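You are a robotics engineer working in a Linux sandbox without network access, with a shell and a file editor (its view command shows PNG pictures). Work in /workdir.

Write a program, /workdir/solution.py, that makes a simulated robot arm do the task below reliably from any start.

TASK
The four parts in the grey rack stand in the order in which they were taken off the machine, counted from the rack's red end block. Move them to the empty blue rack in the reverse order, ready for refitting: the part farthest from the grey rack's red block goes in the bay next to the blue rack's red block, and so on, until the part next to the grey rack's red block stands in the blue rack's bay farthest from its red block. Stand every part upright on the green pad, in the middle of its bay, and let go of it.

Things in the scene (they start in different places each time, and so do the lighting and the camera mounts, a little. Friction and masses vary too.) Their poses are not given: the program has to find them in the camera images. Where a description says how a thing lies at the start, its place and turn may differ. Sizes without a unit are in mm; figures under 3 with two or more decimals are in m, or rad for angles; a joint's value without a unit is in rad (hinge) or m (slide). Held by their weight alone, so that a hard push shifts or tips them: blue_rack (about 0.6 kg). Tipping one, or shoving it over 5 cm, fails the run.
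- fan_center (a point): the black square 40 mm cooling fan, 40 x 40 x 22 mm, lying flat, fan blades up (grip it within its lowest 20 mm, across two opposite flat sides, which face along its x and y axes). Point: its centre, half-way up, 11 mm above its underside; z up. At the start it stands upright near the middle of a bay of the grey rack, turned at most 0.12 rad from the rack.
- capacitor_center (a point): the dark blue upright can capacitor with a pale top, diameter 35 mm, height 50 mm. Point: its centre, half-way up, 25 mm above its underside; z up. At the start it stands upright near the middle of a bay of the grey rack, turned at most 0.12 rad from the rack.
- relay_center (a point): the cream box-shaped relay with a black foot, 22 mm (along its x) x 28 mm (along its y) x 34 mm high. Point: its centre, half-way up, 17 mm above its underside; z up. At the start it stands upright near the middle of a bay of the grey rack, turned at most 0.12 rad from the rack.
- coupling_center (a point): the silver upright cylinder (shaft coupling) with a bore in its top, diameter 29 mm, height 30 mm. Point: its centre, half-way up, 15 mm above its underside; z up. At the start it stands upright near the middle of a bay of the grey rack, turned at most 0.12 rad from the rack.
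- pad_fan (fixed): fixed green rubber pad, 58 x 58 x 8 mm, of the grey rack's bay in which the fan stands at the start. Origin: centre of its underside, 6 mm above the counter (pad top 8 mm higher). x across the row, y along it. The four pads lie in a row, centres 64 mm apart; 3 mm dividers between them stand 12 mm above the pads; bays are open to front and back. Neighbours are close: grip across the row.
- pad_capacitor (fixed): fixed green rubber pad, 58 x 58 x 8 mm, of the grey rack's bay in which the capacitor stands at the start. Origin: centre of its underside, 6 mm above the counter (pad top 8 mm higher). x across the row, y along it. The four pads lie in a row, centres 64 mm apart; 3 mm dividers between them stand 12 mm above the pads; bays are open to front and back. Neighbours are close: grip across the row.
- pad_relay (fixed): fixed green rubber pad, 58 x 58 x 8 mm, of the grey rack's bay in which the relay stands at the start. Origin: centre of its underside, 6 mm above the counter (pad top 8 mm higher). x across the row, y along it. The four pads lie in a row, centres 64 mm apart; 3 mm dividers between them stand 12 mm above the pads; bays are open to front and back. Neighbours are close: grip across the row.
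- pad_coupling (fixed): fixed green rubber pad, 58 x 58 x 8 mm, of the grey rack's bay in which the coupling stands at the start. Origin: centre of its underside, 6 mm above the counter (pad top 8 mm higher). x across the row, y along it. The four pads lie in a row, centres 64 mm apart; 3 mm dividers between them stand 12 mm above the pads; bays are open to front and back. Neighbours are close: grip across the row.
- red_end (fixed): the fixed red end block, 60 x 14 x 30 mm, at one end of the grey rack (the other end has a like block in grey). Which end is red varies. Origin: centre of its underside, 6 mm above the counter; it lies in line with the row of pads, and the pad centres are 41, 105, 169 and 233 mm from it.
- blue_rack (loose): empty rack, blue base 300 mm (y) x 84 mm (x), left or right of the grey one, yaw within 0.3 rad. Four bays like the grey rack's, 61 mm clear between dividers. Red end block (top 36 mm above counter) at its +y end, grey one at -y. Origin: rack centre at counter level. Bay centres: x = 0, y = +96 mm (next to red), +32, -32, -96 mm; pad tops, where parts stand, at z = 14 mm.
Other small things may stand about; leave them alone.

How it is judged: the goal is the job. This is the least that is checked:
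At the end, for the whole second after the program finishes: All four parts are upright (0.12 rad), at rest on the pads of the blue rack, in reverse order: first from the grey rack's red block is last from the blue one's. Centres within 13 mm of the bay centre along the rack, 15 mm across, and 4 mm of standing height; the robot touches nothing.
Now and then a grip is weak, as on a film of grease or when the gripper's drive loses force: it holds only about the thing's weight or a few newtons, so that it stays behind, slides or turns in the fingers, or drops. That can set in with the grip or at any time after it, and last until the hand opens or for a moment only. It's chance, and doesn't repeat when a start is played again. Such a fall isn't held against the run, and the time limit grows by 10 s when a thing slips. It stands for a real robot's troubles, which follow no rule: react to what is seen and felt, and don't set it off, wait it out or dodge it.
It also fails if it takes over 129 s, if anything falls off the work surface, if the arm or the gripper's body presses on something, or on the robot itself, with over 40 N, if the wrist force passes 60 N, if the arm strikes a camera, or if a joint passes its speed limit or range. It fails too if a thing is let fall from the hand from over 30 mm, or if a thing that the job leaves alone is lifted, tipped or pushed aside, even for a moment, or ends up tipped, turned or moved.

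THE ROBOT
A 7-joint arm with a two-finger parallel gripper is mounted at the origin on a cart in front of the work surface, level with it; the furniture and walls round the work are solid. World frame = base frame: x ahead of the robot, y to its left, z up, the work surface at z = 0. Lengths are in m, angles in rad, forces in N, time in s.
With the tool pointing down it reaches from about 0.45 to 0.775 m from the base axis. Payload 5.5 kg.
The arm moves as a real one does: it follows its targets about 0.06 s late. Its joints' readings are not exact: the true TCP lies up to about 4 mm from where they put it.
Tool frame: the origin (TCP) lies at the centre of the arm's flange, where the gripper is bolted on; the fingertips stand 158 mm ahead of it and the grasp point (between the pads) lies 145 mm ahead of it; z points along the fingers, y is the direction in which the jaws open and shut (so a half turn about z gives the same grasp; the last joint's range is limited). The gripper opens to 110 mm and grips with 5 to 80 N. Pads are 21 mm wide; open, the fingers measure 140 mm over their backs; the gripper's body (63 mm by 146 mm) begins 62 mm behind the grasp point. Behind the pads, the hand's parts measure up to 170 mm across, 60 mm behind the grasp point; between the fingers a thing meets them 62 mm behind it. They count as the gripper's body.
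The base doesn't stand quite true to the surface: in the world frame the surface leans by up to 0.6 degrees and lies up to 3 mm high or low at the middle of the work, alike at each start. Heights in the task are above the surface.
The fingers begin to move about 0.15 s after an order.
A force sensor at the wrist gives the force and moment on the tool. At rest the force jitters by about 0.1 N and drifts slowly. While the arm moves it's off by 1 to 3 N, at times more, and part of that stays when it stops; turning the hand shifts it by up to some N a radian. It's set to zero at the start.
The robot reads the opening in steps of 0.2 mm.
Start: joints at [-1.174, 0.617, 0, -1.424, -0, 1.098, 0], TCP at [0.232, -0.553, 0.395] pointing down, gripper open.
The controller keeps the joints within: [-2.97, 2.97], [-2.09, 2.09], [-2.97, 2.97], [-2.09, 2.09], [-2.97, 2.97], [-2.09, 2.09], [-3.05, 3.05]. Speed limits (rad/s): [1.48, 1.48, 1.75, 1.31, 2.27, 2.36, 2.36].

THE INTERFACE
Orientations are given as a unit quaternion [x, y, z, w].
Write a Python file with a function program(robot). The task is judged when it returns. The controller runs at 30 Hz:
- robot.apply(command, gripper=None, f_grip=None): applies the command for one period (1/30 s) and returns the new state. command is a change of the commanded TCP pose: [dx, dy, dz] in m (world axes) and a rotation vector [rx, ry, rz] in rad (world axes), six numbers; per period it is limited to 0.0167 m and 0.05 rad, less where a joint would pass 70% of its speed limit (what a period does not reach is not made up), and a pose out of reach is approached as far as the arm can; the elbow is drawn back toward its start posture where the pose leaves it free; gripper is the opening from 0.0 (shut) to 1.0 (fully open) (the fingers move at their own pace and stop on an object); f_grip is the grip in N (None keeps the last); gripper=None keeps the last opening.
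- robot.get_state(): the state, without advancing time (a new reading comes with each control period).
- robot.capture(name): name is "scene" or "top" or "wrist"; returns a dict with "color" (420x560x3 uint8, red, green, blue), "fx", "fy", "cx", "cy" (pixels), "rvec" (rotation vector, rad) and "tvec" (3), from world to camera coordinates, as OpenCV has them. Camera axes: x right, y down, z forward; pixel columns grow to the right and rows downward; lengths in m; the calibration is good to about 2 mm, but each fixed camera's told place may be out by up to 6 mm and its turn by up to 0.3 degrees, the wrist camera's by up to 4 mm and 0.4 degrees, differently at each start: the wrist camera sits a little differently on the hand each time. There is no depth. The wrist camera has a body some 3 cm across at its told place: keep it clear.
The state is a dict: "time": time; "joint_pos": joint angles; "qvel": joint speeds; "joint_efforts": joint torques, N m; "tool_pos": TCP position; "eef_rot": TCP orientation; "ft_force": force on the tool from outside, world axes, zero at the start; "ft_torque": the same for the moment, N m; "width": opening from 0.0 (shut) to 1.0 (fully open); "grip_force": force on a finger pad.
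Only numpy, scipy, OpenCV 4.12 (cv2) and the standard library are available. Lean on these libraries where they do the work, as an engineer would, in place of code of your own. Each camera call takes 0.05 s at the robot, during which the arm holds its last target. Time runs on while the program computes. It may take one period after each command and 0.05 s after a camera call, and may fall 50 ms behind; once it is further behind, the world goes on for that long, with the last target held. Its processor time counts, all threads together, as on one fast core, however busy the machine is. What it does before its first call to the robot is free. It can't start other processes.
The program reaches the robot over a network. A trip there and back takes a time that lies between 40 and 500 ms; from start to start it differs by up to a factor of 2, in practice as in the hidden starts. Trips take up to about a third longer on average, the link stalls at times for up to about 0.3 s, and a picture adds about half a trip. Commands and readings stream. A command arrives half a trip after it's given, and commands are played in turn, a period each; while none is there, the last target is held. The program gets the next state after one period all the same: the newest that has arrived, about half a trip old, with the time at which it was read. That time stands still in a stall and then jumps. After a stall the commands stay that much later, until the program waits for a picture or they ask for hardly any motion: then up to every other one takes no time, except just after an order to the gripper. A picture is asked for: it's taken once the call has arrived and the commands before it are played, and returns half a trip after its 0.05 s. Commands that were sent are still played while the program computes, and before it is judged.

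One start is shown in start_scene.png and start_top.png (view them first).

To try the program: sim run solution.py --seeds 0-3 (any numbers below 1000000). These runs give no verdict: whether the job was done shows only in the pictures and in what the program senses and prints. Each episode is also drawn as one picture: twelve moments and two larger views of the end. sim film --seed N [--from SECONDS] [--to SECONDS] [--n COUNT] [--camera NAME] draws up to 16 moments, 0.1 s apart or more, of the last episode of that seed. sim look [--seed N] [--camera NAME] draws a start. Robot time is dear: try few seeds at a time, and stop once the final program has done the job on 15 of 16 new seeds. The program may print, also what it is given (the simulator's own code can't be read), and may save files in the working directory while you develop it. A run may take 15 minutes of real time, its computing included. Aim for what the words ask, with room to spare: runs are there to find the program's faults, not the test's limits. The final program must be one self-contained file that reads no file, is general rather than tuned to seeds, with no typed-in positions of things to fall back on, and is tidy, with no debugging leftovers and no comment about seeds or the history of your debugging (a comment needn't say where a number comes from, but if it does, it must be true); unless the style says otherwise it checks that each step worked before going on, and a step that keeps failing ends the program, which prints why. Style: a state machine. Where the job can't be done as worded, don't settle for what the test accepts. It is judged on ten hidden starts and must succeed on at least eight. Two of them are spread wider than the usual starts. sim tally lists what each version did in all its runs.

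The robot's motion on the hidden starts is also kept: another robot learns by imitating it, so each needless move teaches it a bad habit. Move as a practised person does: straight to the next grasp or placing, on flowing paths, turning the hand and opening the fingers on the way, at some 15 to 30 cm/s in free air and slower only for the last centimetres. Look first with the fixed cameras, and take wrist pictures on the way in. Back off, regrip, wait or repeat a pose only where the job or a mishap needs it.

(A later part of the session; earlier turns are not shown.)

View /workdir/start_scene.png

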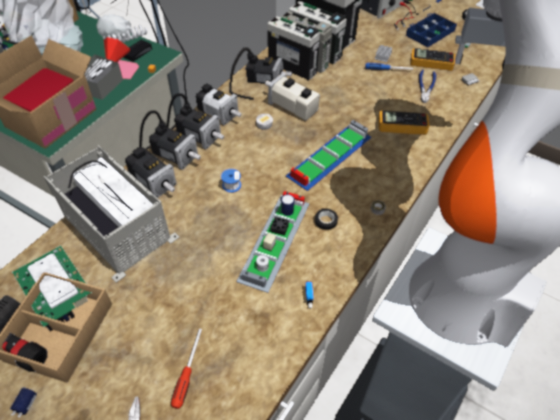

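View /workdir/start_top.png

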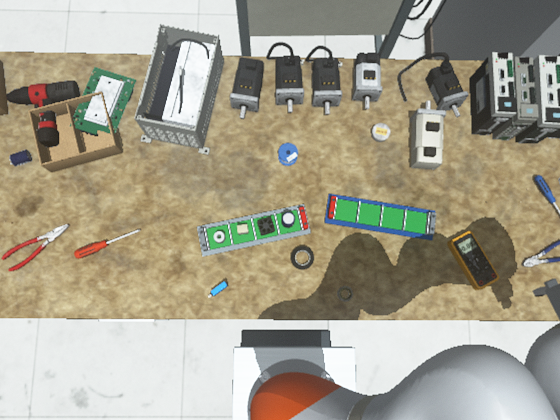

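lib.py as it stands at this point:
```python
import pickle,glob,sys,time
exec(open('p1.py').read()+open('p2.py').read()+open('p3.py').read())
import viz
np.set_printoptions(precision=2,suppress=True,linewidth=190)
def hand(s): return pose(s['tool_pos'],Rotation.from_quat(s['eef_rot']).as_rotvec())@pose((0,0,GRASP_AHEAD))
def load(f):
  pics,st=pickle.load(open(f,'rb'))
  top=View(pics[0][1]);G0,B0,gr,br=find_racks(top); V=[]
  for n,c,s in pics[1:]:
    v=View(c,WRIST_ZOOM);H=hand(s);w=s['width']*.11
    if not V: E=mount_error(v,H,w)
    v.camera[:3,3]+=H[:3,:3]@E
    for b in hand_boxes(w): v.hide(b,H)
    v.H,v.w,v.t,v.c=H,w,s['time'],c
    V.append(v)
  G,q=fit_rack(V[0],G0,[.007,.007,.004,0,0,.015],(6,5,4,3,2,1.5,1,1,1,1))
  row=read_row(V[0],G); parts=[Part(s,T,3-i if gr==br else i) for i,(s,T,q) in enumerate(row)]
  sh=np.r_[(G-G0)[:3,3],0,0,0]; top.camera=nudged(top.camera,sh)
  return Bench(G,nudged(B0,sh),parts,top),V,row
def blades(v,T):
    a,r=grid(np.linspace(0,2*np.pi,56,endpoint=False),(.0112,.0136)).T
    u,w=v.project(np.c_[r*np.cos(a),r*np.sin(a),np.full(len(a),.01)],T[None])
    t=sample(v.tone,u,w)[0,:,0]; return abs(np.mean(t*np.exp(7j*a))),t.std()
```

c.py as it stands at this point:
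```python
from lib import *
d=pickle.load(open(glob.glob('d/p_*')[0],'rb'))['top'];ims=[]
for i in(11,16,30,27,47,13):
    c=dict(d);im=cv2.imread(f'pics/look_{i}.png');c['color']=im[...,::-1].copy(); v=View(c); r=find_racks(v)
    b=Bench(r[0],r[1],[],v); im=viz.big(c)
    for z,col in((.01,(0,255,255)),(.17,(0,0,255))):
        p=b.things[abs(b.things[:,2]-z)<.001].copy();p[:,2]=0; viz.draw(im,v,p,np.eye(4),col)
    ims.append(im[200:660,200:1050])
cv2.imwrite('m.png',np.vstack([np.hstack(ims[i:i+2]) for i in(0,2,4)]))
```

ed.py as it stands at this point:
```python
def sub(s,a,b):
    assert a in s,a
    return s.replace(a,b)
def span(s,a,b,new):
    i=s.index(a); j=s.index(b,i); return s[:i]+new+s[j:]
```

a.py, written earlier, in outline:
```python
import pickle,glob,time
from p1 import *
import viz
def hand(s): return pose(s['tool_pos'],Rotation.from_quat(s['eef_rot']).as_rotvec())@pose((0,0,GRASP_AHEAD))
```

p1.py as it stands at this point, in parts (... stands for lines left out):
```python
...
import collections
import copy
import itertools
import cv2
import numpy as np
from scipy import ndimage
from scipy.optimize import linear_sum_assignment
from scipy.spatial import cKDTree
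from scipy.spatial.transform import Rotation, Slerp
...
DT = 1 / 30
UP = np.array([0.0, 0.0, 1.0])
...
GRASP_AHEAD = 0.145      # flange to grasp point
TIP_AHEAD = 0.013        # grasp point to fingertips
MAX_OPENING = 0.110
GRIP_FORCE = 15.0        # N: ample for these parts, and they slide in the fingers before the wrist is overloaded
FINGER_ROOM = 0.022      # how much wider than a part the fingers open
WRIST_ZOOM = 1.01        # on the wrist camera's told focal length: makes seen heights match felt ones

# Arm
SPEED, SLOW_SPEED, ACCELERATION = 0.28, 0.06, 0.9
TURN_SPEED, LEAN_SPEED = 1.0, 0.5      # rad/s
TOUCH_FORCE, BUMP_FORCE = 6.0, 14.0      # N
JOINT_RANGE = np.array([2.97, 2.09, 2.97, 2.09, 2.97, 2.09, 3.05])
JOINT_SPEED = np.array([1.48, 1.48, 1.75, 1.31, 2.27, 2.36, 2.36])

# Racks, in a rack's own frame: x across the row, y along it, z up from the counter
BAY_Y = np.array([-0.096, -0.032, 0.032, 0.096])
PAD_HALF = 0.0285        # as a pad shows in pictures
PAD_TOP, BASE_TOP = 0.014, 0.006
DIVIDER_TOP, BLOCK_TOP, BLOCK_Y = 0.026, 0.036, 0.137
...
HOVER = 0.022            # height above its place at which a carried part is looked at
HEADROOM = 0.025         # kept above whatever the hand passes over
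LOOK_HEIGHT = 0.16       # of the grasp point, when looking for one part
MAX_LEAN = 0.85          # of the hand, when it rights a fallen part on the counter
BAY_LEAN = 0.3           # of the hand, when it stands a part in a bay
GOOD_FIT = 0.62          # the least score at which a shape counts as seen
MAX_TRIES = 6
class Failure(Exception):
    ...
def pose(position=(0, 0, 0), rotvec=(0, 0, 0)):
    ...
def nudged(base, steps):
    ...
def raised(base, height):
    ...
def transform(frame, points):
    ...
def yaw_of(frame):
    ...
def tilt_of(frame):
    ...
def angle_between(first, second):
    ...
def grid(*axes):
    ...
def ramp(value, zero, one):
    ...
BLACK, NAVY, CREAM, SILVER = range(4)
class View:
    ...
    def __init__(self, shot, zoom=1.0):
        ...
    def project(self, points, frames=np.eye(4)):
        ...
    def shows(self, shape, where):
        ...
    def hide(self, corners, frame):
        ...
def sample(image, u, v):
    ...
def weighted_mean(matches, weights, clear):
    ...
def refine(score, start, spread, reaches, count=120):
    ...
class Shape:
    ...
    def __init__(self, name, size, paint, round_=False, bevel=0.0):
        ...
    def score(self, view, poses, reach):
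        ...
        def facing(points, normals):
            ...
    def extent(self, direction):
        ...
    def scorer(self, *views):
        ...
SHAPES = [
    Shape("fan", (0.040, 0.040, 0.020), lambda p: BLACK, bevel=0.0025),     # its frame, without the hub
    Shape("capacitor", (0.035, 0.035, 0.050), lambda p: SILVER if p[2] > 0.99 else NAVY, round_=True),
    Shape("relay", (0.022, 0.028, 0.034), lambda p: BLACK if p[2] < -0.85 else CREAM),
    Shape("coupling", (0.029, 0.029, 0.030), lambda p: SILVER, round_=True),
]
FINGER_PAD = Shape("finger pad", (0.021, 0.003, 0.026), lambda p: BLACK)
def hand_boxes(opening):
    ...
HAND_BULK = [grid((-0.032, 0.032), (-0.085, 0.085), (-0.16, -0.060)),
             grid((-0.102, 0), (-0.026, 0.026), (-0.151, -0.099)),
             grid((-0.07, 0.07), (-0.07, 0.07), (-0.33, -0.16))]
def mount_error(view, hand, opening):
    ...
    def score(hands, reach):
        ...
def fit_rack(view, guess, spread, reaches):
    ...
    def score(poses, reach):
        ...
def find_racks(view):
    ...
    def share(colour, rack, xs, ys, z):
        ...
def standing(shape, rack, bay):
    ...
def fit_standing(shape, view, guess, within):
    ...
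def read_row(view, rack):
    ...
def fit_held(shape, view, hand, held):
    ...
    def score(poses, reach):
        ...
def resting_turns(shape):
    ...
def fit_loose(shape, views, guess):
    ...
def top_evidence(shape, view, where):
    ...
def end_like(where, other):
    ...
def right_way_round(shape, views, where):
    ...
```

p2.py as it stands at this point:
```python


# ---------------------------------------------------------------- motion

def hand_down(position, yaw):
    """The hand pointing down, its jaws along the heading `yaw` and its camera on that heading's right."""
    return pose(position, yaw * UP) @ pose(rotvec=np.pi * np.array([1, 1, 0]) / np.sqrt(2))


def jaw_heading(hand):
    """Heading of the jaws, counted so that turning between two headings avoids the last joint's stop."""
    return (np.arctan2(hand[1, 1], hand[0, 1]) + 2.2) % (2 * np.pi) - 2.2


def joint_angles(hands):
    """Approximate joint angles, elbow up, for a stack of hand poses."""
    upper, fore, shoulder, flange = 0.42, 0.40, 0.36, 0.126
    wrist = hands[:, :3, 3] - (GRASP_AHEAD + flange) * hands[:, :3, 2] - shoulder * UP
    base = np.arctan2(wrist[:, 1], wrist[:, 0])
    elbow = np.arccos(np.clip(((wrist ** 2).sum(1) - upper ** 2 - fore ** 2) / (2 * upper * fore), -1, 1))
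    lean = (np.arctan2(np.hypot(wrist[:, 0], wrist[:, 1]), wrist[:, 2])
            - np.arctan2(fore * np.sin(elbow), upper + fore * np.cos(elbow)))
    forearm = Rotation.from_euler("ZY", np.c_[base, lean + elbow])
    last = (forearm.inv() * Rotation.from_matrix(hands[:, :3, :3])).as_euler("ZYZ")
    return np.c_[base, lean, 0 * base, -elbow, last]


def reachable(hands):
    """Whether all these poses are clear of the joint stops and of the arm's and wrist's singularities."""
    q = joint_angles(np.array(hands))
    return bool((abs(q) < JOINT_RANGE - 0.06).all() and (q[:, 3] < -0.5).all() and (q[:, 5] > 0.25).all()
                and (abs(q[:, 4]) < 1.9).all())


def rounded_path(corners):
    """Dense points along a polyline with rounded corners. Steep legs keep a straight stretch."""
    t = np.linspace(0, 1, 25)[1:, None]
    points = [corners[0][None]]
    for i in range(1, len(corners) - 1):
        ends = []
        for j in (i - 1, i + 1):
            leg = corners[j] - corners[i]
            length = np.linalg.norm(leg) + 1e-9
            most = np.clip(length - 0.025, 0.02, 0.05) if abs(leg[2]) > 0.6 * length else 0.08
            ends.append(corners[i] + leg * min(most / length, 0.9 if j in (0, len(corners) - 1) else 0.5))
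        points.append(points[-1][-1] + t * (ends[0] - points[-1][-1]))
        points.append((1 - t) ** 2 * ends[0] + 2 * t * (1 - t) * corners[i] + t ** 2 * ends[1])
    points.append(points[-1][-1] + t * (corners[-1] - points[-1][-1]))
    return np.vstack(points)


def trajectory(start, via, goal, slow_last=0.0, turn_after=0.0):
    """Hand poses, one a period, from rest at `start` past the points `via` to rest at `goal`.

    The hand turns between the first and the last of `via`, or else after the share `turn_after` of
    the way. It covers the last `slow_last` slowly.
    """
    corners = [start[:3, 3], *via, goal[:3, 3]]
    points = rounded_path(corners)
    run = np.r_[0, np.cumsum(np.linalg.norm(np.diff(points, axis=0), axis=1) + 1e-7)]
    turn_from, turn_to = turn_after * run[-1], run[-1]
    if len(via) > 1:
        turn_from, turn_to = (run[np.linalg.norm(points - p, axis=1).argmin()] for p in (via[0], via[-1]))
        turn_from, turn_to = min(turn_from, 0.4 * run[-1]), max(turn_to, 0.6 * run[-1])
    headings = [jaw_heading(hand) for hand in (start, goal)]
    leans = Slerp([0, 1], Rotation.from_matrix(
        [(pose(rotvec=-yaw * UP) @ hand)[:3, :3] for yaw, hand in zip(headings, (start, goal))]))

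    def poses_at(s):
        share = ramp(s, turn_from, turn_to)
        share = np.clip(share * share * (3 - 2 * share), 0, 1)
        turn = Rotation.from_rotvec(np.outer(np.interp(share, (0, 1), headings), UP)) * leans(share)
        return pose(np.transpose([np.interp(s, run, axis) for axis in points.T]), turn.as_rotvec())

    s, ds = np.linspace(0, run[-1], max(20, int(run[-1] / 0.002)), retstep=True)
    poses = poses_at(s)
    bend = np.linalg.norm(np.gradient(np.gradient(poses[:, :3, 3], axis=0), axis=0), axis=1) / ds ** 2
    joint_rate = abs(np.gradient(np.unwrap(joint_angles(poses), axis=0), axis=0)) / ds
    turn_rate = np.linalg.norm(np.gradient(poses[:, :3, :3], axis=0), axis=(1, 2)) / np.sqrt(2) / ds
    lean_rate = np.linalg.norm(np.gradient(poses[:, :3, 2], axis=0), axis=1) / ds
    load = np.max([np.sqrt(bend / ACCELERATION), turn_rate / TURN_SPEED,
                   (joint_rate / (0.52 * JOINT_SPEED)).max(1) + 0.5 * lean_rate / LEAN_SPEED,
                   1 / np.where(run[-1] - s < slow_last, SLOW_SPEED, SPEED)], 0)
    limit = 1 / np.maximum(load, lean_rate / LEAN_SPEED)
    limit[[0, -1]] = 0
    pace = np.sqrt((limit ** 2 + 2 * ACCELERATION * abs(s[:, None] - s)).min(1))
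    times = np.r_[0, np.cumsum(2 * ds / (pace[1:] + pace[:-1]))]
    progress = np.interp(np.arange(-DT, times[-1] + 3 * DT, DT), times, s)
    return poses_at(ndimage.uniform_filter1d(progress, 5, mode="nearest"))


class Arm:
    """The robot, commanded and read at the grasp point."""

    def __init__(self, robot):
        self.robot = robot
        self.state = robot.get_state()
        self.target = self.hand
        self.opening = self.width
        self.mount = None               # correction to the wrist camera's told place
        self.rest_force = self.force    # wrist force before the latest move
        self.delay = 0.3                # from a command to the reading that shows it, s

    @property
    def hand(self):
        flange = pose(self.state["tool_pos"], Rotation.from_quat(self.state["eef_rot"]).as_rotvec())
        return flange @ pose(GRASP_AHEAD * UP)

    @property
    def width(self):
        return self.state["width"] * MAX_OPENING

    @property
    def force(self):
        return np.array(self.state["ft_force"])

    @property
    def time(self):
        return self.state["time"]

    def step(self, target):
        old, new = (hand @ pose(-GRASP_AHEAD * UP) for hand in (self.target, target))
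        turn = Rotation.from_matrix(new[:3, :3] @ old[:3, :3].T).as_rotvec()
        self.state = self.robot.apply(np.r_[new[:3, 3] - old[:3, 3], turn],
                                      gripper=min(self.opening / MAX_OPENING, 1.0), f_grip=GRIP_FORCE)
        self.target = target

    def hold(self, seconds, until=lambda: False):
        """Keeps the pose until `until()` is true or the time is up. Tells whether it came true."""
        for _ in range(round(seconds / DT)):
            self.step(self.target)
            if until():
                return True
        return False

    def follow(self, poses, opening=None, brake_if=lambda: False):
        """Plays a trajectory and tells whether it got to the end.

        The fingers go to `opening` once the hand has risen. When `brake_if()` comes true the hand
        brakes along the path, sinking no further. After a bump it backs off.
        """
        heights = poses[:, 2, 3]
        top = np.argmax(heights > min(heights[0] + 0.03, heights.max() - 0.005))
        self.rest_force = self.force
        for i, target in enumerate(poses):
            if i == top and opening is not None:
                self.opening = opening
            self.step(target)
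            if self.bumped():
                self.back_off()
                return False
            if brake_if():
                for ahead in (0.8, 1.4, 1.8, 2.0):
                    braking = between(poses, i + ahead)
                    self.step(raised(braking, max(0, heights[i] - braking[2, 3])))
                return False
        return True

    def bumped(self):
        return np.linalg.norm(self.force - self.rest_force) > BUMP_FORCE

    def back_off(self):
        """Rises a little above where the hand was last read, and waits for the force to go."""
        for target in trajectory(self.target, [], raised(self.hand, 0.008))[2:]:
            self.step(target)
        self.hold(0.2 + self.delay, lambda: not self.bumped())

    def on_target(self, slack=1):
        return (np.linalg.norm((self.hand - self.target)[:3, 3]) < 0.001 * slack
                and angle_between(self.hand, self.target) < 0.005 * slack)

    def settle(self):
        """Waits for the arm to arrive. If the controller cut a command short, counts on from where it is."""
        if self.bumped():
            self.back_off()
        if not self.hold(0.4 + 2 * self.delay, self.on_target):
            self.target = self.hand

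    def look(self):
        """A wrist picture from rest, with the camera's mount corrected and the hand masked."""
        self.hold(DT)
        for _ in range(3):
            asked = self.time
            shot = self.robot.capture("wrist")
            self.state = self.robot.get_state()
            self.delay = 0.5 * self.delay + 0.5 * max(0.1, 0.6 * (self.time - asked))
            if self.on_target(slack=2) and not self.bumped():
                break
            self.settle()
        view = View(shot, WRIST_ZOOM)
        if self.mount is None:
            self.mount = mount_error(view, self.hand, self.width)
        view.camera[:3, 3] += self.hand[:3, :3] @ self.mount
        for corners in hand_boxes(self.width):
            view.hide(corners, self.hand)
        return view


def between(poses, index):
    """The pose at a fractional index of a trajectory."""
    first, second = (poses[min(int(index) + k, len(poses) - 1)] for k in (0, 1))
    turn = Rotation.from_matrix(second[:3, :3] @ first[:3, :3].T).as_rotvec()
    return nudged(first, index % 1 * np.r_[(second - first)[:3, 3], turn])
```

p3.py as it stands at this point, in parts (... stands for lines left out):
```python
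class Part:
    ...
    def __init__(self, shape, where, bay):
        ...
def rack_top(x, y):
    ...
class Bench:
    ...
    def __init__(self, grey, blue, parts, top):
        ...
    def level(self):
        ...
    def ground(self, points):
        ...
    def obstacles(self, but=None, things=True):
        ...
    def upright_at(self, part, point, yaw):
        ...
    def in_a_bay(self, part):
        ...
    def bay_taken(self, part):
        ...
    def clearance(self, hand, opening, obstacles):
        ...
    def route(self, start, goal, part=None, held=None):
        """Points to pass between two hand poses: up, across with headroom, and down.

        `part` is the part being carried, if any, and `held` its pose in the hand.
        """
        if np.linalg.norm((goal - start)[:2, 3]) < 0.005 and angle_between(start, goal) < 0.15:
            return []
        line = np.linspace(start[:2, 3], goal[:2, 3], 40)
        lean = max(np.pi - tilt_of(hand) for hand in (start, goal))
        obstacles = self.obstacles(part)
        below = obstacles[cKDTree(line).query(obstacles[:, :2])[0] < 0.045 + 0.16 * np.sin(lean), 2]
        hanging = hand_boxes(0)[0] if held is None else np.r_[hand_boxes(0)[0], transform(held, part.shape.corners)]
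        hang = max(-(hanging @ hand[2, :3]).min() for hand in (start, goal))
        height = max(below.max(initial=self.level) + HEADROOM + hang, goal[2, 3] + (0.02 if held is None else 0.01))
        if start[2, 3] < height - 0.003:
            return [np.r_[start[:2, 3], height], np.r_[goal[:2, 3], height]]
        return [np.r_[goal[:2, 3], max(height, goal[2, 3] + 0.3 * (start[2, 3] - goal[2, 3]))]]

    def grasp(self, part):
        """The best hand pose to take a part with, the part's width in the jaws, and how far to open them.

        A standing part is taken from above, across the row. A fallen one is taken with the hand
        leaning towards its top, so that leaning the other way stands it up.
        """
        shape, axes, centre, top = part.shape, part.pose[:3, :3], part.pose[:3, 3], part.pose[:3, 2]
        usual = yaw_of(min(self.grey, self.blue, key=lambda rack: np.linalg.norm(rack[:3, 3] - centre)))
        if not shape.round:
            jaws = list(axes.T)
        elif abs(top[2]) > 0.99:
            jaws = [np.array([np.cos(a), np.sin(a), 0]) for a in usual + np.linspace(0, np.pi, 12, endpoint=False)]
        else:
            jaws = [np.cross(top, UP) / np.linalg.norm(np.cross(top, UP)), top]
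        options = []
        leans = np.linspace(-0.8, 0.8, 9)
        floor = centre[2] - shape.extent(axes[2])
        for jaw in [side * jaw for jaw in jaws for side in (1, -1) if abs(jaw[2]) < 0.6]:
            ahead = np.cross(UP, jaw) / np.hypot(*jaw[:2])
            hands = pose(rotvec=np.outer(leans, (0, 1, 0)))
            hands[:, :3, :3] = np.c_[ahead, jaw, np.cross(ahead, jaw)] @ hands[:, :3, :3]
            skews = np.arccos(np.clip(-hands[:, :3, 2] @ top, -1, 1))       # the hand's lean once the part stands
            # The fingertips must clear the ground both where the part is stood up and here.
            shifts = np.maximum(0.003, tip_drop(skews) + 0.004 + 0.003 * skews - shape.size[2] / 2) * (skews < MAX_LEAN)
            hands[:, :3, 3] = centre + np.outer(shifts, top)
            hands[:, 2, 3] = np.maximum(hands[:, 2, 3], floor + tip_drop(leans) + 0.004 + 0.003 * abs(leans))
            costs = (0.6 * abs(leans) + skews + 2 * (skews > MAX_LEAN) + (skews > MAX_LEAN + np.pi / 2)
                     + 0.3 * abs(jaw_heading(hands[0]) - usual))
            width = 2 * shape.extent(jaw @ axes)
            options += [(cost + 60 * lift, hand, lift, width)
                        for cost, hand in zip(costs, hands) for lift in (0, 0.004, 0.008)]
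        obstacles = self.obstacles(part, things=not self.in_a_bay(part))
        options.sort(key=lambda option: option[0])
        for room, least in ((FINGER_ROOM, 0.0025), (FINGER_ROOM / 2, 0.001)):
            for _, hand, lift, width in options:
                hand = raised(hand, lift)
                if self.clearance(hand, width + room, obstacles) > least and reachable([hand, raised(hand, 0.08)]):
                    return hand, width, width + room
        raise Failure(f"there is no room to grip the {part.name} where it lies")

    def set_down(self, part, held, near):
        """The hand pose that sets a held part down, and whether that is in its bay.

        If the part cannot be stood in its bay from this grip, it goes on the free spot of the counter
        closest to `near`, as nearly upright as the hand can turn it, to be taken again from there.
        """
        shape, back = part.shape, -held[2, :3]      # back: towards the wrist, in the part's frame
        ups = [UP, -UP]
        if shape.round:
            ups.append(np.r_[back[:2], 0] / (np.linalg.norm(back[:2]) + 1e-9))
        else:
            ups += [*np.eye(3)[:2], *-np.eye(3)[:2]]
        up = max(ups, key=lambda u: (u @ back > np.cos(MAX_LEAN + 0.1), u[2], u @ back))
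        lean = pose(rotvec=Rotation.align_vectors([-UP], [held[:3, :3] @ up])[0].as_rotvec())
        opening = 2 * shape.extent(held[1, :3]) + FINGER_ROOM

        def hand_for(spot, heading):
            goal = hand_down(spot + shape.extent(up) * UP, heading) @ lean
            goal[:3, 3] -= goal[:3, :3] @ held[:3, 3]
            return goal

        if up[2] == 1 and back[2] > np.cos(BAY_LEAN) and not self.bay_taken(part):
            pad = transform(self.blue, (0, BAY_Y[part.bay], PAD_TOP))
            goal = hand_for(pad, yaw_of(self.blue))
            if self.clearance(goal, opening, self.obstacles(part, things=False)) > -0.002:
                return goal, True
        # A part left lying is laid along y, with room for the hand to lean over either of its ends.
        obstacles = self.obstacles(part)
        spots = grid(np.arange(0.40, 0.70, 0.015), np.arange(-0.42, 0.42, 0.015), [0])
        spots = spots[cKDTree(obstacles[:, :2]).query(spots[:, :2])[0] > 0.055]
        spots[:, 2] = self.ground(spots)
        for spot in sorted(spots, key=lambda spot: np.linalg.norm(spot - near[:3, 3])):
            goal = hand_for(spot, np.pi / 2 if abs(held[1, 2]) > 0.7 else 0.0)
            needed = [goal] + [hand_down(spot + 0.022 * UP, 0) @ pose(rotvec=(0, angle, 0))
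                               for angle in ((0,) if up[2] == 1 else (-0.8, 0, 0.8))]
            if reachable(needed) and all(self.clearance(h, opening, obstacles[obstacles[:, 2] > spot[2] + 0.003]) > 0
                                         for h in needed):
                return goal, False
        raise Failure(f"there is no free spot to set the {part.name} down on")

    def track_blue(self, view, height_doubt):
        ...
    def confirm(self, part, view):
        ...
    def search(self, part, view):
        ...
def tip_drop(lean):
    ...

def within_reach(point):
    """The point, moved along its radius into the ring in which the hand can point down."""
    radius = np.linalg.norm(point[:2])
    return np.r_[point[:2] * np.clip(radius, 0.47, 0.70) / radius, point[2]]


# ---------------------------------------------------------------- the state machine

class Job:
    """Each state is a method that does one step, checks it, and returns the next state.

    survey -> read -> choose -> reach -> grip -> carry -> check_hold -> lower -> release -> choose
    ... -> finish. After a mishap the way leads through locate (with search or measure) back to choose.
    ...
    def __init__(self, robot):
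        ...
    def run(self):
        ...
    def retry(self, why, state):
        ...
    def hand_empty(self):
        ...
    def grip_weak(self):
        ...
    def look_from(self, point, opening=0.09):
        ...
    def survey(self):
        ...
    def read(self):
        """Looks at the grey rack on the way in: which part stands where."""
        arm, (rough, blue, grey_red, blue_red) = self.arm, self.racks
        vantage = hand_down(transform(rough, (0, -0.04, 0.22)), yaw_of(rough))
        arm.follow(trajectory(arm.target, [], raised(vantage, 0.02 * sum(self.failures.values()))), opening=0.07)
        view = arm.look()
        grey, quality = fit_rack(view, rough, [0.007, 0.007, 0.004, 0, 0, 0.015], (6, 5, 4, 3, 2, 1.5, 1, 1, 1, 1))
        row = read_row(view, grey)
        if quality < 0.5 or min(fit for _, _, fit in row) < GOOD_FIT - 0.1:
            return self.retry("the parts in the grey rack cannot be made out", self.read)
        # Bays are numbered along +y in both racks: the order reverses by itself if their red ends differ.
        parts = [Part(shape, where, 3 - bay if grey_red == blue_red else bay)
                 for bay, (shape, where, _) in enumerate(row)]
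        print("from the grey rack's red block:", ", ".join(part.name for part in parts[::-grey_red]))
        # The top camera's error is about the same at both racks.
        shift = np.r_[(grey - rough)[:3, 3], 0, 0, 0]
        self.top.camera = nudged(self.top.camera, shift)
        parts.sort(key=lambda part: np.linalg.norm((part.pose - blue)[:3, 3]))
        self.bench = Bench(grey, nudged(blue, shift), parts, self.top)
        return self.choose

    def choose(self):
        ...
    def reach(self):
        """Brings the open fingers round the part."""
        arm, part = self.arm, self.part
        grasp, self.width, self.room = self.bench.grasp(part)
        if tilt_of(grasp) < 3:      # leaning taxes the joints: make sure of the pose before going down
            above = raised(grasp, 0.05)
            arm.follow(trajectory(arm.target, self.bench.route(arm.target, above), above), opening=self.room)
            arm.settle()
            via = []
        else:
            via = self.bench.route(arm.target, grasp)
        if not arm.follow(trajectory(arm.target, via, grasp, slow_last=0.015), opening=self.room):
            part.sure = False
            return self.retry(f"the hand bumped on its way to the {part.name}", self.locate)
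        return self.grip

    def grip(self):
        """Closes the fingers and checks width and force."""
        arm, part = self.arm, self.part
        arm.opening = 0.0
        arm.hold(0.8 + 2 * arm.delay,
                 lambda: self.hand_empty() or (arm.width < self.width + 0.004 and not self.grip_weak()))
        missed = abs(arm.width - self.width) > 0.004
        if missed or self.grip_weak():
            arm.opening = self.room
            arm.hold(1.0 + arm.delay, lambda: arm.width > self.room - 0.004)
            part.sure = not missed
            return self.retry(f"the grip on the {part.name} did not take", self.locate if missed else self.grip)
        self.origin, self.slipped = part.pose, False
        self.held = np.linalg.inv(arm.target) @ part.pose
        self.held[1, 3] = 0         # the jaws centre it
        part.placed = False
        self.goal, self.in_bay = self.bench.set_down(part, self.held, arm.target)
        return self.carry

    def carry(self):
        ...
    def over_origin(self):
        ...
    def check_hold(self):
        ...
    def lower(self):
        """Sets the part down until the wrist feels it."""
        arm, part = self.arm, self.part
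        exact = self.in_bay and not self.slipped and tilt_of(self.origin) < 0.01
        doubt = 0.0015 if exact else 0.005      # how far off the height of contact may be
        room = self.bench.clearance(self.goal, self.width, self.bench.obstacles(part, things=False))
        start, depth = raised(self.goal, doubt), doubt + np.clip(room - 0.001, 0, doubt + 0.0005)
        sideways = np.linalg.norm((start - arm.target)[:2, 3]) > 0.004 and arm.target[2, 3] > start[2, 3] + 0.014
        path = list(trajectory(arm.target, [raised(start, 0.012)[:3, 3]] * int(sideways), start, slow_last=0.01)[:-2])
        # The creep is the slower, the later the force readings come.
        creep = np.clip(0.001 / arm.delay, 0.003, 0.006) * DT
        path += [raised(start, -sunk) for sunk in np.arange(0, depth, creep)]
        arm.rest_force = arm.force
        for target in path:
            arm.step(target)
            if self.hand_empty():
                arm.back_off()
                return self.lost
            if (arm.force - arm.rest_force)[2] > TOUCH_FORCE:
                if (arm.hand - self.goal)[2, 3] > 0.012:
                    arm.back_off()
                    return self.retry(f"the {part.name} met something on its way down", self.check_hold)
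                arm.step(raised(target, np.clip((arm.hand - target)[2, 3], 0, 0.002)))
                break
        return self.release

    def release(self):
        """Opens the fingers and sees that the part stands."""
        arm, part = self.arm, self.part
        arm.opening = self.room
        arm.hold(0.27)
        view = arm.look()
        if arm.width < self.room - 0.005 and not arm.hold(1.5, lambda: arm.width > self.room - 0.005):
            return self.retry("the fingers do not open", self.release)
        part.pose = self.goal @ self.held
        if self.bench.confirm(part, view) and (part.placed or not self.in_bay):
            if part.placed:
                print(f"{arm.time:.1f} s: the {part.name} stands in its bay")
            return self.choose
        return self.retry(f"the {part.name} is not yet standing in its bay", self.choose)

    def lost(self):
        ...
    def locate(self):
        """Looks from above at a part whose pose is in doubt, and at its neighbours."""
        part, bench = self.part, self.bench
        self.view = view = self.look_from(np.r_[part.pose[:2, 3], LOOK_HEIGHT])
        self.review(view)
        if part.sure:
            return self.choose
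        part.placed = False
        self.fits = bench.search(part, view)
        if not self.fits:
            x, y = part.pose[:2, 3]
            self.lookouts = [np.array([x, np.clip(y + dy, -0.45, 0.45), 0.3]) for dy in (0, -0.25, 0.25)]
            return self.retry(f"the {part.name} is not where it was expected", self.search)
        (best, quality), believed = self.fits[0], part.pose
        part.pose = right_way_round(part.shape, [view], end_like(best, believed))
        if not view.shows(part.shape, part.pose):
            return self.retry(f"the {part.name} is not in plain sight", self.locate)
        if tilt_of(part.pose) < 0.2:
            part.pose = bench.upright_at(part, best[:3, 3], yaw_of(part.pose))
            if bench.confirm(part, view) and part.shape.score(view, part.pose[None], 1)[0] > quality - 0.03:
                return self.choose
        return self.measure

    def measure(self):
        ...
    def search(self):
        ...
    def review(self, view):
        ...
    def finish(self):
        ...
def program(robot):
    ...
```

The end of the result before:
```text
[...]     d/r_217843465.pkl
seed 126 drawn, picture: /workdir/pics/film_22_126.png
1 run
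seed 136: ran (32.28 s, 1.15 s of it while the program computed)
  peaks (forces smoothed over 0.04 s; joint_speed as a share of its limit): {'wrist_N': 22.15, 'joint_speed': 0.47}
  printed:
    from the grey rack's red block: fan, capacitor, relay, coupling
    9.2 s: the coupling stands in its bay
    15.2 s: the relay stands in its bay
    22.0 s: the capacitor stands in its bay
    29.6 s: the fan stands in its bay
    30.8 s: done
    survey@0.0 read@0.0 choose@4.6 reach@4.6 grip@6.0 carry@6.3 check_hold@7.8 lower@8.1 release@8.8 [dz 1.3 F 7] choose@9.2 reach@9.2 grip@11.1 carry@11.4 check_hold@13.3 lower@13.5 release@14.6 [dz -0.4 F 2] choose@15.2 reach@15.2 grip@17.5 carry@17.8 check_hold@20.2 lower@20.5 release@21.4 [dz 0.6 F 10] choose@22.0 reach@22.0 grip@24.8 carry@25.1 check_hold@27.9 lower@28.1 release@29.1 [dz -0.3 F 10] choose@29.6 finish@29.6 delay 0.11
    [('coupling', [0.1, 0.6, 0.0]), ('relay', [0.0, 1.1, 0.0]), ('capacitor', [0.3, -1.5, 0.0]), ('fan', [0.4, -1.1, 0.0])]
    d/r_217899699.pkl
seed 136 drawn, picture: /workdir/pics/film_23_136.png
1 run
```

```bash
cd /workdir; cat > c.py <<'E'
from lib import *
for f in('d/r_217678221.pkl','d/r_217843465.pkl'):
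    b,V,row=load(f); pics,st=pickle.load(open(f,'rb'))
    print([np.linalg.norm(transform(k,(0,y,0))).round(3) for k in (b.grey,b.blue) for y in BAY_Y], yaw_of(b.grey),yaw_of(b.blue))
    for n,c,s in pics[1:]:
        H=hand(s); print('%.1f'%s['time'],H[:3,3]*1000,np.linalg.norm(H[:2,3]).round(3),H[:3,2],s['joint_pos'])
E
python3 c.py; cat > probe.py <<'E'
def program(robot):
    r=find_racks(View(robot.capture("top")))
    print([round(float(np.linalg.norm(transform(k,(0,y,0)))),3) for k in r[:2] for y in BAY_Y],[(k[:2,3].round(2).tolist(),round(yaw_of(k),2)) for k in r[:2]])
E
cat p1.py probe.py > probe2.py; sim run probe2.py --seeds 100-139 | grep -A0 '\[0\.'
```

```text
[np.float64(0.472), np.float64(0.483), np.float64(0.503), np.float64(0.529), np.float64(0.518), np.float64(0.475), np.float64(0.436), np.float64(0.404)] 0.1467576058165188 0.2918657425185593
3.8 [451.58 168.6  221.09] 0.482 [-0.  0. -1.] [ 0.16  0.43  0.24 -1.83 -0.12  0.9   1.89]
4.9 [451.59 168.57 221.11] 0.482 [-0.  0. -1.] [ 0.21  0.43  0.18 -1.83 -0.09  0.9   1.87]
8.3 [402.74 -68.52  53.45] 0.409 [-0.  0. -1.] [-0.26  0.66  0.11 -2.09 -0.17  0.4   1.26]
9.1 [402.78 -68.53  53.49] 0.409 [-0.  0. -1.] [-0.26  0.66  0.1  -2.09 -0.16  0.4   1.26]
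10.5 [400.66 -68.33  30.12] 0.406 [-0.  0. -1.] [-0.23  0.71  0.08 -2.09 -0.15  0.34  1.24]
11.2 [400.66 -68.35  30.12] 0.406 [-0.  0. -1.] [-0.23  0.71  0.08 -2.09 -0.15  0.34  1.24]
15.7 [ 419.42 -129.49   49.97] 0.439 [-0.  0. -1.] [-0.35  0.7   0.06 -2.01 -0.09  0.44  1.06]
16.5 [ 419.45 -129.5    50.01] 0.439 [-0.  0. -1.] [-0.35  0.7   0.06 -2.01 -0.09  0.44  1.06]
17.9 [ 417.5  -129.58   27.07] 0.437 [ 0. -0. -1.] [-0.34  0.75  0.05 -2.01 -0.08  0.39  1.05]
23.7 [ 435.92 -190.2    59.41] 0.476 [-0.  0. -1.] [-0.45  0.72  0.05 -1.9  -0.06  0.52  0.91]
25.2 [ 436.25 -190.71   36.48] 0.476 [ 0. -0. -1.] [-0.44  0.77  0.03 -1.89 -0.05  0.48  0.9 ]
31.6 [ 454.86 -251.78   48.07] 0.52 [-0.  0. -1.] [-0.53  0.8   0.03 -1.76 -0.04  0.58  0.8 ]
33.4 [ 454.17 -249.52   24.09] 0.518 [ 0. -0. -1.] [-0.52  0.84  0.02 -1.76 -0.03  0.54  0.79]
34.6 [ 454.19 -249.53  160.07] 0.518 [ 0. -0. -1.] [-0.52  0.58  0.02 -1.76 -0.01  0.8   0.78]
[np.float64(0.48), np.float64(0.494), np.float64(0.517), np.float64(0.546), np.float64(0.475), np.float64(0.439), np.float64(0.409), np.float64(0.388)] 0.2930258759355472 0.26445268186979515
3.9 [441.61 251.16 231.06] 0.508 [-0.02  0.01 -1.  ] [ 0.28  0.48  0.3  -1.74 -0.14  0.96  1.91]
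4.9 [441.63 251.09 231.1 ] 0.508 [-0.02  0.01 -1.  ] [ 0.33  0.47  0.23 -1.74 -0.1   0.96  1.88]
8.9 [405.66   4.51  51.8 ] 0.406 [-0.01 -0.   -1.  ] [-0.06  0.66  0.08 -2.09 -0.13  0.41  1.43]
9.8 [405.69   4.51  51.84] 0.406 [-0.01 -0.   -1.  ] [-0.06  0.66  0.08 -2.09 -0.13  0.41  1.43]
11.0 [403.28   5.04  27.63] 0.403 [-0.01 -0.   -1.  ] [-0.04  0.72  0.07 -2.09 -0.13  0.34  1.43]
11.9 [403.29   5.04  27.63] 0.403 [-0.01 -0.   -1.  ] [-0.04  0.72  0.07 -2.09 -0.13  0.34  1.43]
13.2 [473.49   5.44 159.67] 0.474 [-0. -0. -1.] [-0.07  0.51  0.1  -1.89 -0.07  0.74  1.37]
14.0 [473.47   5.45 159.67] 0.474 [-0. -0. -1.] [-0.06  0.51  0.09 -1.89 -0.06  0.74  1.37]
18.4 [489.94  15.01  39.47] 0.49 [-0.    0.39 -0.92] [-0.38  0.85  0.26 -1.82  0.36  0.6   1.06]
20.2 [490.    13.17  17.48] 0.49 [ 0.    0.39 -0.92] [-0.4   0.9   0.27 -1.81  0.34  0.56  1.06]
24.2 [405.72   4.5   49.17] 0.406 [-0.01 -0.   -1.  ] [ 0.01  0.66 -0.   -2.09  0.    0.4   1.31]
25.0 [405.77   4.5   49.21] 0.406 [-0.01 -0.   -1.  ] [ 0.01  0.66 -0.   -2.09  0.    0.4   1.31]
26.1 [403.19   6.28  27.27] 0.403 [-0.01 -0.   -1.  ] [ 0.02  0.72 -0.   -2.09  0.    0.34  1.32]
26.9 [403.2    6.29  27.27] 0.403 [-0.01 -0.   -1.  ] [ 0.02  0.72 -0.   -2.09  0.    0.34  1.32]
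28.2 [473.52   5.   159.66] 0.474 [-0. -0. -1.] [ 0.01  0.51 -0.   -1.89  0.    0.74  1.31]
29.0 [473.5    5.   159.66] 0.474 [-0. -0. -1.] [ 0.01  0.51 -0.   -1.89  0.    0.74  1.31]
33.1 [489.95  14.99  39.57] 0.49 [-0.    0.39 -0.92] [-0.35  0.85  0.22 -1.82  0.41  0.61  1.02]
34.9 [490.    13.96  17.6 ] 0.49 [-0.    0.39 -0.92] [-0.38  0.9   0.25 -1.81  0.37  0.57  1.03]
38.8 [405.76   4.16  49.28] 0.406 [-0.01 -0.   -1.  ] [ 0.02  0.66 -0.01 -2.09  0.01  0.4   1.3 ]
39.6 [405.8    4.19  49.32] 0.406 [-0.01 -0.   -1.  ] [ 0.02  0.66 -0.01 -2.09  0.01  0.4   1.3 ]
40.7 [403.23   5.77  27.3 ] 0.403 [-0.01 -0.   -1.  ] [ 0.02  0.72 -0.01 -2.09  0.01  0.34  1.3 ]
41.4 [403.23   5.78  27.3 ] 0.403 [-0.01 -0.   -1.  ] [ 0.02  0.72 -0.01 -2.09  0.01  0.34  1.3 ]
42.7 [473.52   4.85 159.66] 0.474 [-0. -0. -1.] [ 0.02  0.51 -0.01 -1.89  0.01  0.74  1.31]
43.5 [473.51   4.85 159.66] 0.474 [-0. -0. -1.] [ 0.02  0.51 -0.01 -1.89  0.01  0.74  1.31]
47.0 [391.67   3.9   51.58] 0.392 [-0.05  0.19 -0.98] [-0.23  0.68  0.14 -2.09  0.22  0.47  0.98]
48.4 [391.47   3.46  29.54] 0.391 [-0.05  0.19 -0.98] [-0.25  0.73  0.15 -2.08  0.21  0.42  0.97]
53.2 [410.   -57.64  60.27] 0.414 [-0.  0. -1.] [-0.14  0.64 -0.   -2.08  0.    0.42  1.16]
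53.9 [410.03 -57.64  60.31] 0.414 [-0.  0. -1.] [-0.14  0.64 -0.   -2.08  0.    0.42  1.16]
55.4 [406.82 -58.67  38.01] 0.411 [ 0. -0. -1.] [-0.14  0.69 -0.   -2.08  0.    0.36  1.16]
61.0 [ 428.01 -119.6    48.75] 0.444 [-0.  0. -1.] [-0.27  0.7   0.   -1.99 -0.    0.45  1.03]
61.8 [ 428.05 -119.62   48.8 ] 0.444 [-0.  0. -1.] [-0.27  0.7   0.   -1.99 -0.    0.45  1.03]
63.4 [ 423.96 -120.73   26.34] 0.441 [ 0. -0. -1.] [-0.28  0.75  0.   -1.99 -0.    0.39  1.03]
69.9 [ 440.49 -181.13   51.73] 0.476 [-0.  0. -1.] [-0.39  0.73 -0.   -1.9   0.    0.51  0.91]
71.5 [ 440.23 -179.95   27.9 ] 0.476 [ 0. -0. -1.] [-0.39  0.79 -0.   -1.89  0.    0.46  0.91]
72.6 [ 440.25 -179.97  160.05] 0.476 [ 0. -0. -1.] [-0.39  0.51 -0.   -1.89  0.    0.74  0.91]
    [0.542, 0.576, 0.615, 0.657, 0.636, 0.601, 0.571, 0.546] [([0.55, 0.22], np.float64(-0.28)), ([0.57, -0.14], np.float64(0.24))]
--
    [0.524, 0.506, 0.495, 0.493, 0.584, 0.612, 0.646, 0.683] [([0.5, -0.06], np.float64(0.05)), ([0.56, 0.28], np.float64(-0.08))]
--
    [0.489, 0.5, 0.52, 0.546, 0.666, 0.631, 0.601, 0.576] [([0.5, 0.1], np.float64(-0.12)), ([0.55, -0.27], np.float64(0.04))]
--
    [0.667, 0.636, 0.61, 0.591, 0.584, 0.597, 0.617, 0.643] [([0.61, -0.12], np.float64(0.21)), ([0.56, 0.24], np.float64(0.09))]
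--
    [0.475, 0.5, 0.533, 0.571, 0.531, 0.501, 0.478, 0.462] [([0.49, 0.16], np.float64(-0.22)), ([0.45, -0.2], np.float64(-0.05))]
--
    [0.562, 0.572, 0.588, 0.61, 0.635, 0.602, 0.574, 0.553] [([0.56, 0.14], np.float64(-0.0)), ([0.53, -0.25], np.float64(0.02))]
--
    [0.644, 0.613, 0.588, 0.569, 0.53, 0.547, 0.57, 0.6] [([0.54, -0.25], np.float64(-0.03)), ([0.55, 0.1], np.float64(-0.19))]
--
    [0.471, 0.482, 0.501, 0.527, 0.523, 0.479, 0.439, 0.406] [([0.44, 0.21], np.float64(0.14)), ([0.43, -0.17], np.float64(0.29))]
--
    [0.544, 0.572, 0.605, 0.643, 0.535, 0.498, 0.468, 0.444] [([0.53, 0.26], np.float64(-0.09)), ([0.47, -0.12], np.float64(0.24))]
--
    [0.636, 0.608, 0.586, 0.57, 0.529, 0.536, 0.551, 0.572] [([0.53, -0.26], np.float64(-0.1)), ([0.53, 0.12], np.float64(-0.0))]
--
    [0.483, 0.456, 0.438, 0.428, 0.522, 0.533, 0.552, 0.577] [([0.43, -0.13], np.float64(0.0)), ([0.5, 0.22], np.float64(0.12))]
--
    [0.49, 0.484, 0.486, 0.497, 0.688, 0.64, 0.595, 0.554] [([0.48, 0.06], np.float64(0.09)), ([0.54, -0.3], np.float64(0.28))]
--
    [0.433, 0.472, 0.516, 0.563, 0.492, 0.471, 0.459, 0.455] [([0.44, 0.22], np.float64(-0.29)), ([0.44, -0.15], np.float64(-0.14))]
--
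    [0.527, 0.526, 0.533, 0.548, 0.631, 0.613, 0.6, 0.594] [([0.52, 0.09], np.float64(0.06)), ([0.56, -0.23], np.float64(-0.2))]
--
    [0.574, 0.534, 0.499, 0.471, 0.477, 0.483, 0.498, 0.52] [([0.46, -0.23], np.float64(0.12)), ([0.48, 0.11], np.float64(0.01))]
--
    [0.624, 0.578, 0.536, 0.499, 0.548, 0.556, 0.571, 0.593] [([0.48, -0.28], np.float64(0.19)), ([0.55, 0.1], np.float64(-0.06))]
--
    [0.531, 0.52, 0.516, 0.52, 0.649, 0.615, 0.585, 0.561] [([0.51, 0.1], np.float64(0.26)), ([0.54, -0.27], np.float64(0.02))]
--
    [0.459, 0.481, 0.51, 0.545, 0.494, 0.466, 0.446, 0.435] [([0.46, 0.18], np.float64(-0.09)), ([0.42, -0.17], np.float64(-0.07))]
--
    [0.656, 0.634, 0.618, 0.609, 0.636, 0.628, 0.626, 0.63] [([0.57, -0.26], np.float64(-0.18)), ([0.61, 0.14], np.float64(0.25))]
--
    [0.54, 0.562, 0.591, 0.626, 0.61, 0.595, 0.586, 0.584] [([0.56, 0.14], np.float64(-0.22)), ([0.54, -0.24], np.float64(-0.29))]
--
    [0.48, 0.485, 0.498, 0.519, 0.52, 0.492, 0.471, 0.458] [([0.47, 0.15], np.float64(0.09)), ([0.44, -0.19], np.float64(-0.08))]
--
    [0.511, 0.529, 0.553, 0.584, 0.52, 0.502, 0.492, 0.491] [([0.49, 0.23], np.float64(0.05)), ([0.48, -0.11], np.float64(-0.07))]
--
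    [0.45, 0.481, 0.517, 0.559, 0.484, 0.473, 0.471, 0.477] [([0.45, 0.21], np.float64(-0.18)), ([0.45, -0.14], np.float64(-0.26))]
--
    [0.534, 0.518, 0.511, 0.511, 0.532, 0.553, 0.581, 0.614] [([0.49, -0.16], np.float64(-0.19)), ([0.54, 0.17], np.float64(-0.13))]
--
    [0.581, 0.554, 0.534, 0.521, 0.577, 0.595, 0.62, 0.65] [([0.53, -0.1], np.float64(0.15)), ([0.55, 0.26], np.float64(0.05))]
--
    [0.476, 0.505, 0.54, 0.579, 0.497, 0.456, 0.42, 0.392] [([0.48, 0.19], np.float64(-0.19)), ([0.41, -0.16], np.float64(0.22))]
--
    [0.481, 0.496, 0.518, 0.547, 0.48, 0.444, 0.414, 0.393] [([0.41, 0.3], np.float64(0.29)), ([0.42, -0.09], np.float64(0.26))]
--
    [0.478, 0.483, 0.496, 0.517, 0.532, 0.498, 0.469, 0.448] [([0.44, 0.21], np.float64(0.24)), ([0.46, -0.13], np.float64(0.19))]
--
    [0.649, 0.617, 0.591, 0.57, 0.611, 0.599, 0.594, 0.596] [([0.53, -0.28], np.float64(-0.05)), ([0.59, 0.07], np.float64(0.21))]
--
    [0.691, 0.661, 0.635, 0.616, 0.605, 0.628, 0.656, 0.689] [([0.64, -0.11], np.float64(0.24)), ([0.6, 0.23], np.float64(-0.08))]
--
    [0.563, 0.55, 0.544, 0.545, 0.537, 0.56, 0.589, 0.624] [([0.54, -0.08], np.float64(-0.06)), ([0.51, 0.26], np.float64(0.0))]
--
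    [0.493, 0.523, 0.559, 0.6, 0.507, 0.478, 0.455, 0.441] [([0.5, 0.2], np.float64(-0.21)), ([0.44, -0.14], np.float64(0.05))]
--
    [0.561, 0.525, 0.494, 0.471, 0.469, 0.476, 0.491, 0.514] [([0.49, -0.13], np.float64(0.23)), ([0.42, 0.23], np.float64(0.26))]
--
    [0.632, 0.652, 0.678, 0.708, 0.604, 0.576, 0.553, 0.537] [([0.6, 0.29], np.float64(0.04)), ([0.56, -0.08], np.float64(0.22))]
--
    [0.508, 0.477, 0.454, 0.438, 0.552, 0.568, 0.59, 0.618] [([0.45, -0.1], np.float64(0.17)), ([0.52, 0.25], np.float64(0.09))]
--
    [0.619, 0.603, 0.594, 0.592, 0.669, 0.636, 0.608, 0.586] [([0.59, 0.09], np.float64(0.3)), ([0.56, -0.27], np.float64(0.0))]
--
    [0.608, 0.631, 0.659, 0.691, 0.683, 0.678, 0.679, 0.686] [([0.6, 0.24], np.float64(-0.08)), ([0.67, -0.11], np.float64(-0.17))]
--
    [0.607, 0.601, 0.603, 0.611, 0.673, 0.643, 0.619, 0.601] [([0.6, 0.06], np.float64(0.07)), ([0.56, -0.29], np.float64(-0.1))]
--
    [0.55, 0.534, 0.526, 0.526, 0.66, 0.636, 0.618, 0.606] [([0.52, 0.07], np.float64(0.27)), ([0.55, -0.29], np.float64(-0.2))]
--
    [0.475, 0.514, 0.557, 0.604, 0.558, 0.545, 0.54, 0.542] [([0.47, 0.25], np.float64(-0.25)), ([0.53, -0.13], np.float64(-0.16))]
```

```bash
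cd /workdir; python3 - <<'E'
from ed import *
s=open('p1.py').read()
s=sub(s,"JOINT_RANGE =","WRIST_BEHIND = 0.271     # grasp point to the centre of the wrist\nINNER_REACH = 0.423      # the elbow's stop keeps the wrist this far from the base axis\nJOINT_RANGE =")
open('p1.py','w').write(s)
s=open('p2.py').read()
s=sub(s,'''def joint_angles(hands):''','''def leaned_in(hands):
    """The poses, leaning just enough towards the base to keep the wrist within the elbow's reach."""
    wrist = (hands[..., :3, 3] - WRIST_BEHIND * hands[..., :3, 2]) * [1, 1, 0]
    radius = np.linalg.norm(wrist, axis=-1, keepdims=True)
    turn = np.cross(UP, wrist / radius) * np.maximum(INNER_REACH - radius, 0) / WRIST_BEHIND
    return nudged(hands, np.concatenate([0 * turn, turn], -1))


def joint_angles(hands):''')
s=sub(s,"upper, fore, shoulder, flange = 0.42, 0.40, 0.36, 0.126","upper, fore, shoulder = 0.42, 0.40, 0.36")
s=sub(s,"(GRASP_AHEAD + flange) *","WRIST_BEHIND *")
s=sub(s,"JOINT_RANGE - 0.06","JOINT_RANGE - 0.02")
s=sub(s,"        return pose(np.transpose([np.interp(s, run, axis) for axis in points.T]), turn.as_rotvec())","        return leaned_in(pose(np.transpose([np.interp(s, run, axis) for axis in points.T]), turn.as_rotvec()))")
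open('p2.py','w').write(s)
s=open('p3.py').read()
s=sub(s,'''                if self.clearance(hand, width + room, obstacles) > least and reachable([hand, raised(hand, 0.08)]):
''','''                actual = leaned_in(hand)
                if (self.clearance(actual, width + room, obstacles) > least and angle_between(actual, hand) < BAY_LEAN
                        and reachable([actual, raised(actual, 0.08)])):
''')
s=span(s,"            goal = hand_down(spot + shape.extent(up)","        if up[2] == 1 and back",'''            goal = leaned_in(hand_down(spot, heading) @ lean)
            axes = (goal @ held)[:3, :3]
            centre = spot + shape.extent(up) * axes @ up
            centre[2] = spot[2] + shape.extent(axes[2])
            goal[:3, 3] = centre - goal[:3, :3] @ held[:3, 3]
            return goal

''')
s=sub(s,"            goal = hand_for(spot, np.pi / 2 if abs(held[1, 2]) > 0.7 else 0.0)\n","            goal = hand_for(spot, np.pi / 2 if abs(held[1, 2]) > 0.7 else 0.0)\n")
s=sub(s,"        spots = spots[cKDTree(obstacles[:, :2]).query(spots[:, :2])[0] > 0.055]\n","        spots = spots[np.linalg.norm(spots, axis=1) > INNER_REACH + 0.02]\n        spots = spots[cKDTree(obstacles[:, :2]).query(spots[:, :2])[0] > 0.055]\n")
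s=sub(s,"np.clip(radius, 0.47, 0.70)","np.clip(radius, INNER_REACH, 0.72)")
s=sub(s,"        grasp, self.width, self.room = self.bench.grasp(part)\n","        grasp, self.width, self.room = self.bench.grasp(part)\n        self.held = np.linalg.inv(grasp) @ part.pose\n        self.held[1, 3] = 0         # the jaws will centre it\n")
s=span(s,"        self.held = np.linalg.inv(arm.target) @ part.pose","        part.placed = False","")
s=sub(s,"        arm.follow(trajectory(arm.target, [], raised(vantage, 0.02 * sum(self.failures.values()))), opening=0.07)\n",'''        vantage = raised(vantage, 0.02 * sum(self.failures.values()))
        arm.follow(trajectory(arm.target, round_the_base(arm.target, vantage), vantage), opening=0.07)
''')
s=sub(s,"# ---------------------------------------------------------------- the state machine",'''def round_the_base(start, goal):
    """A point to pass if the straight way between two poses comes too close to the base; else none."""
    line = np.linspace(start[:3, 3], goal[:3, 3], 21)
    radii = np.linalg.norm(line[:, :2], axis=1)
    if radii.min() > min(INNER_REACH + 0.02, radii[0], radii[-1]) - 1e-3:
        return []
    return [np.r_[line[10, :2] / radii[10] * (radii[0] + radii[-1]) / 2, line[10, 2]]]


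# ---------------------------------------------------------------- the state machine''')
s=sub(s,"np.clip(room - 0.001, 0, doubt + 0.0005)","np.clip(room - 0.001, 0, doubt + 0.0015)")
s=sub(s,"        part.pose = self.goal @ self.held\n",'''        part.pose = self.goal @ self.held
        if tilt_of(part.pose) < BAY_LEAN:       # set down from a leaning hand, it settles on its foot
            foot = transform(part.pose, -part.shape.size[2] / 2 * UP)
            part.pose = self.bench.upright_at(part, foot, yaw_of(part.pose))
''')
s=sub(s,"        lean = max(np.pi - tilt_of(hand) for hand in (start, goal))\n","        lean = max(np.pi - tilt_of(hand) for hand in (start, goal))\n")
s=sub(s,"0.045 + 0.16 * np.sin(lean), 2]","0.045 + 0.12 * ramp(lean, 0.25, 0.8), 2]")
s=sub(s,"BAY_LEAN and","BAY_LEAN and") if False else s
open('p3.py','w').write(s)
E
cat > c.py <<'E'
from lib import *
for f in('d/r_217678221.pkl','d/r_217843465.pkl'):
    b,V,row=load(f); pics,st=pickle.load(open(f,'rb')); cur=hand(pics[0][2])
    van=hand_down(transform(b.grey,(0,-.04,.22)),yaw_of(b.grey)); T=[trajectory(cur,round_the_base(cur,van),van)]; cur=van
    for p in sorted(b.parts,key=lambda p: np.linalg.norm((p.pose-b.blue)[:3,3])):
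        g,w,r=b.grasp(p); held=np.linalg.inv(g)@p.pose; T.append(trajectory(cur,b.route(cur,g),g,.015)); cur=T[-1][-1]
        goal,ib=b.set_down(p,held,cur); h=raised(goal,HOVER); T.append(trajectory(cur,b.route(cur,h,p,held),h)); cur=goal
        print(p.name,ib,round(tilt_of(goal@held),3),b.clearance(goal,r,b.obstacles(p,False)).round(4),abs(T[-1][-1]-h).max().round(4)); p.pose=standing(p.shape,b.blue,p.bay)
    for t in T:
        q=joint_angles(t); v=np.linalg.norm(np.diff(t[:,:3,3],axis=0),axis=1)*30
        print('  T %.1f q4 %.3f rate %.2f z %.3f'%(len(t)/30,q[:,3].min(),(abs(np.diff(q,axis=0))*30/JOINT_SPEED).max(),t[:,2,3].max()),(v[::4]*100).round().astype(int))
E
python3 c.py
```

```text
relay True 0.071 0.0057 0.0
coupling True 0.0 0.005 0.0
capacitor True 0.0 0.015 0.0
fan True 0.0 0.004 0.0
  T 3.4 q4 -1.903 rate 0.41 z 0.250 [ 1 10 22 28 28 28 28 28 28 28 28 28 28 28 28 28 28 28 28 28 28 28 25 14  3]
  T 1.3 q4 -1.917 rate 0.36 z 0.217 [ 1 10 22 28 28 26 17  7  6  1]
  T 1.5 q4 -2.052 rate 0.45 z 0.079 [ 1 10 13 17 26 27 27 28 20 10  3]
  T 2.0 q4 -2.053 rate 0.44 z 0.084 [ 1 10 14 17 26 28 28 28 28 26 16 12  7  5  1]
  T 2.0 q4 -2.047 rate 0.44 z 0.088 [ 1 10 16 18 26 28 28 28 28 28 28 22 12 10  2]
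  T 2.4 q4 -2.058 rate 0.45 z 0.099 [ 1 10 18 19 26 28 28 28 28 28 28 28 27 20 15  9  6  3]
  T 2.4 q4 -2.027 rate 0.44 z 0.098 [ 1 10 16 18 26 28 28 28 28 28 28 28 28 28 25 14 11  4]
  T 2.9 q4 -2.032 rate 0.44 z 0.099 [ 1 10 16 17 26 28 28 28 28 28 28 28 28 28 28 28 24 18 14  7  5  1]
  T 3.0 q4 -2.005 rate 0.43 z 0.103 [ 1 10 20 19 25 28 28 28 28 28 28 28 28 28 28 28 28 28 22 14 14  4]
coupling True 0.128 0.0027 0.0
capacitor True 0.051 0.014 0.0
fan True 0.0 0.004 0.0
relay True 0.0 0.007 0.0
  T 3.7 q4 -1.913 rate 0.42 z 0.250 [ 1 10 22 28 28 28 28 28 28 28 28 28 28 28 28 28 28 28 28 28 28 28 28 28 28 23 11  1]
  T 1.3 q4 -1.890 rate 0.36 z 0.218 [ 1 10 22 28 28 27 18  8  6  2]
  T 1.5 q4 -2.049 rate 0.42 z 0.079 [ 1 10 14 17 26 28 26 27 25 14  6  0]
  T 2.1 q4 -2.050 rate 0.44 z 0.100 [ 1 10 18 19 26 28 27 27 28 28 22 16 11  6  4  0]
  T 2.0 q4 -2.059 rate 0.46 z 0.096 [ 1 10 15 17 26 28 28 28 28 28 28 26 16 11  4]
  T 2.5 q4 -2.059 rate 0.46 z 0.100 [ 1 10 16 18 26 28 28 27 28 28 28 28 28 25 19 15  7  5  1]
  T 2.6 q4 -2.058 rate 0.46 z 0.104 [ 1 10 20 19 25 28 28 28 28 28 28 28 28 28 28 22 14 14  5  0]
  T 3.0 q4 -2.058 rate 0.46 z 0.100 [ 1 10 19 19 25 26 28 28 28 27 26 28 28 28 28 28 27 20 17  9  6  3]
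  T 3.0 q4 -2.057 rate 0.46 z 0.107 [ 1 10 20 19 25 28 28 28 28 28 28 28 28 28 28 28 28 28 25 15 15  8  1]
```

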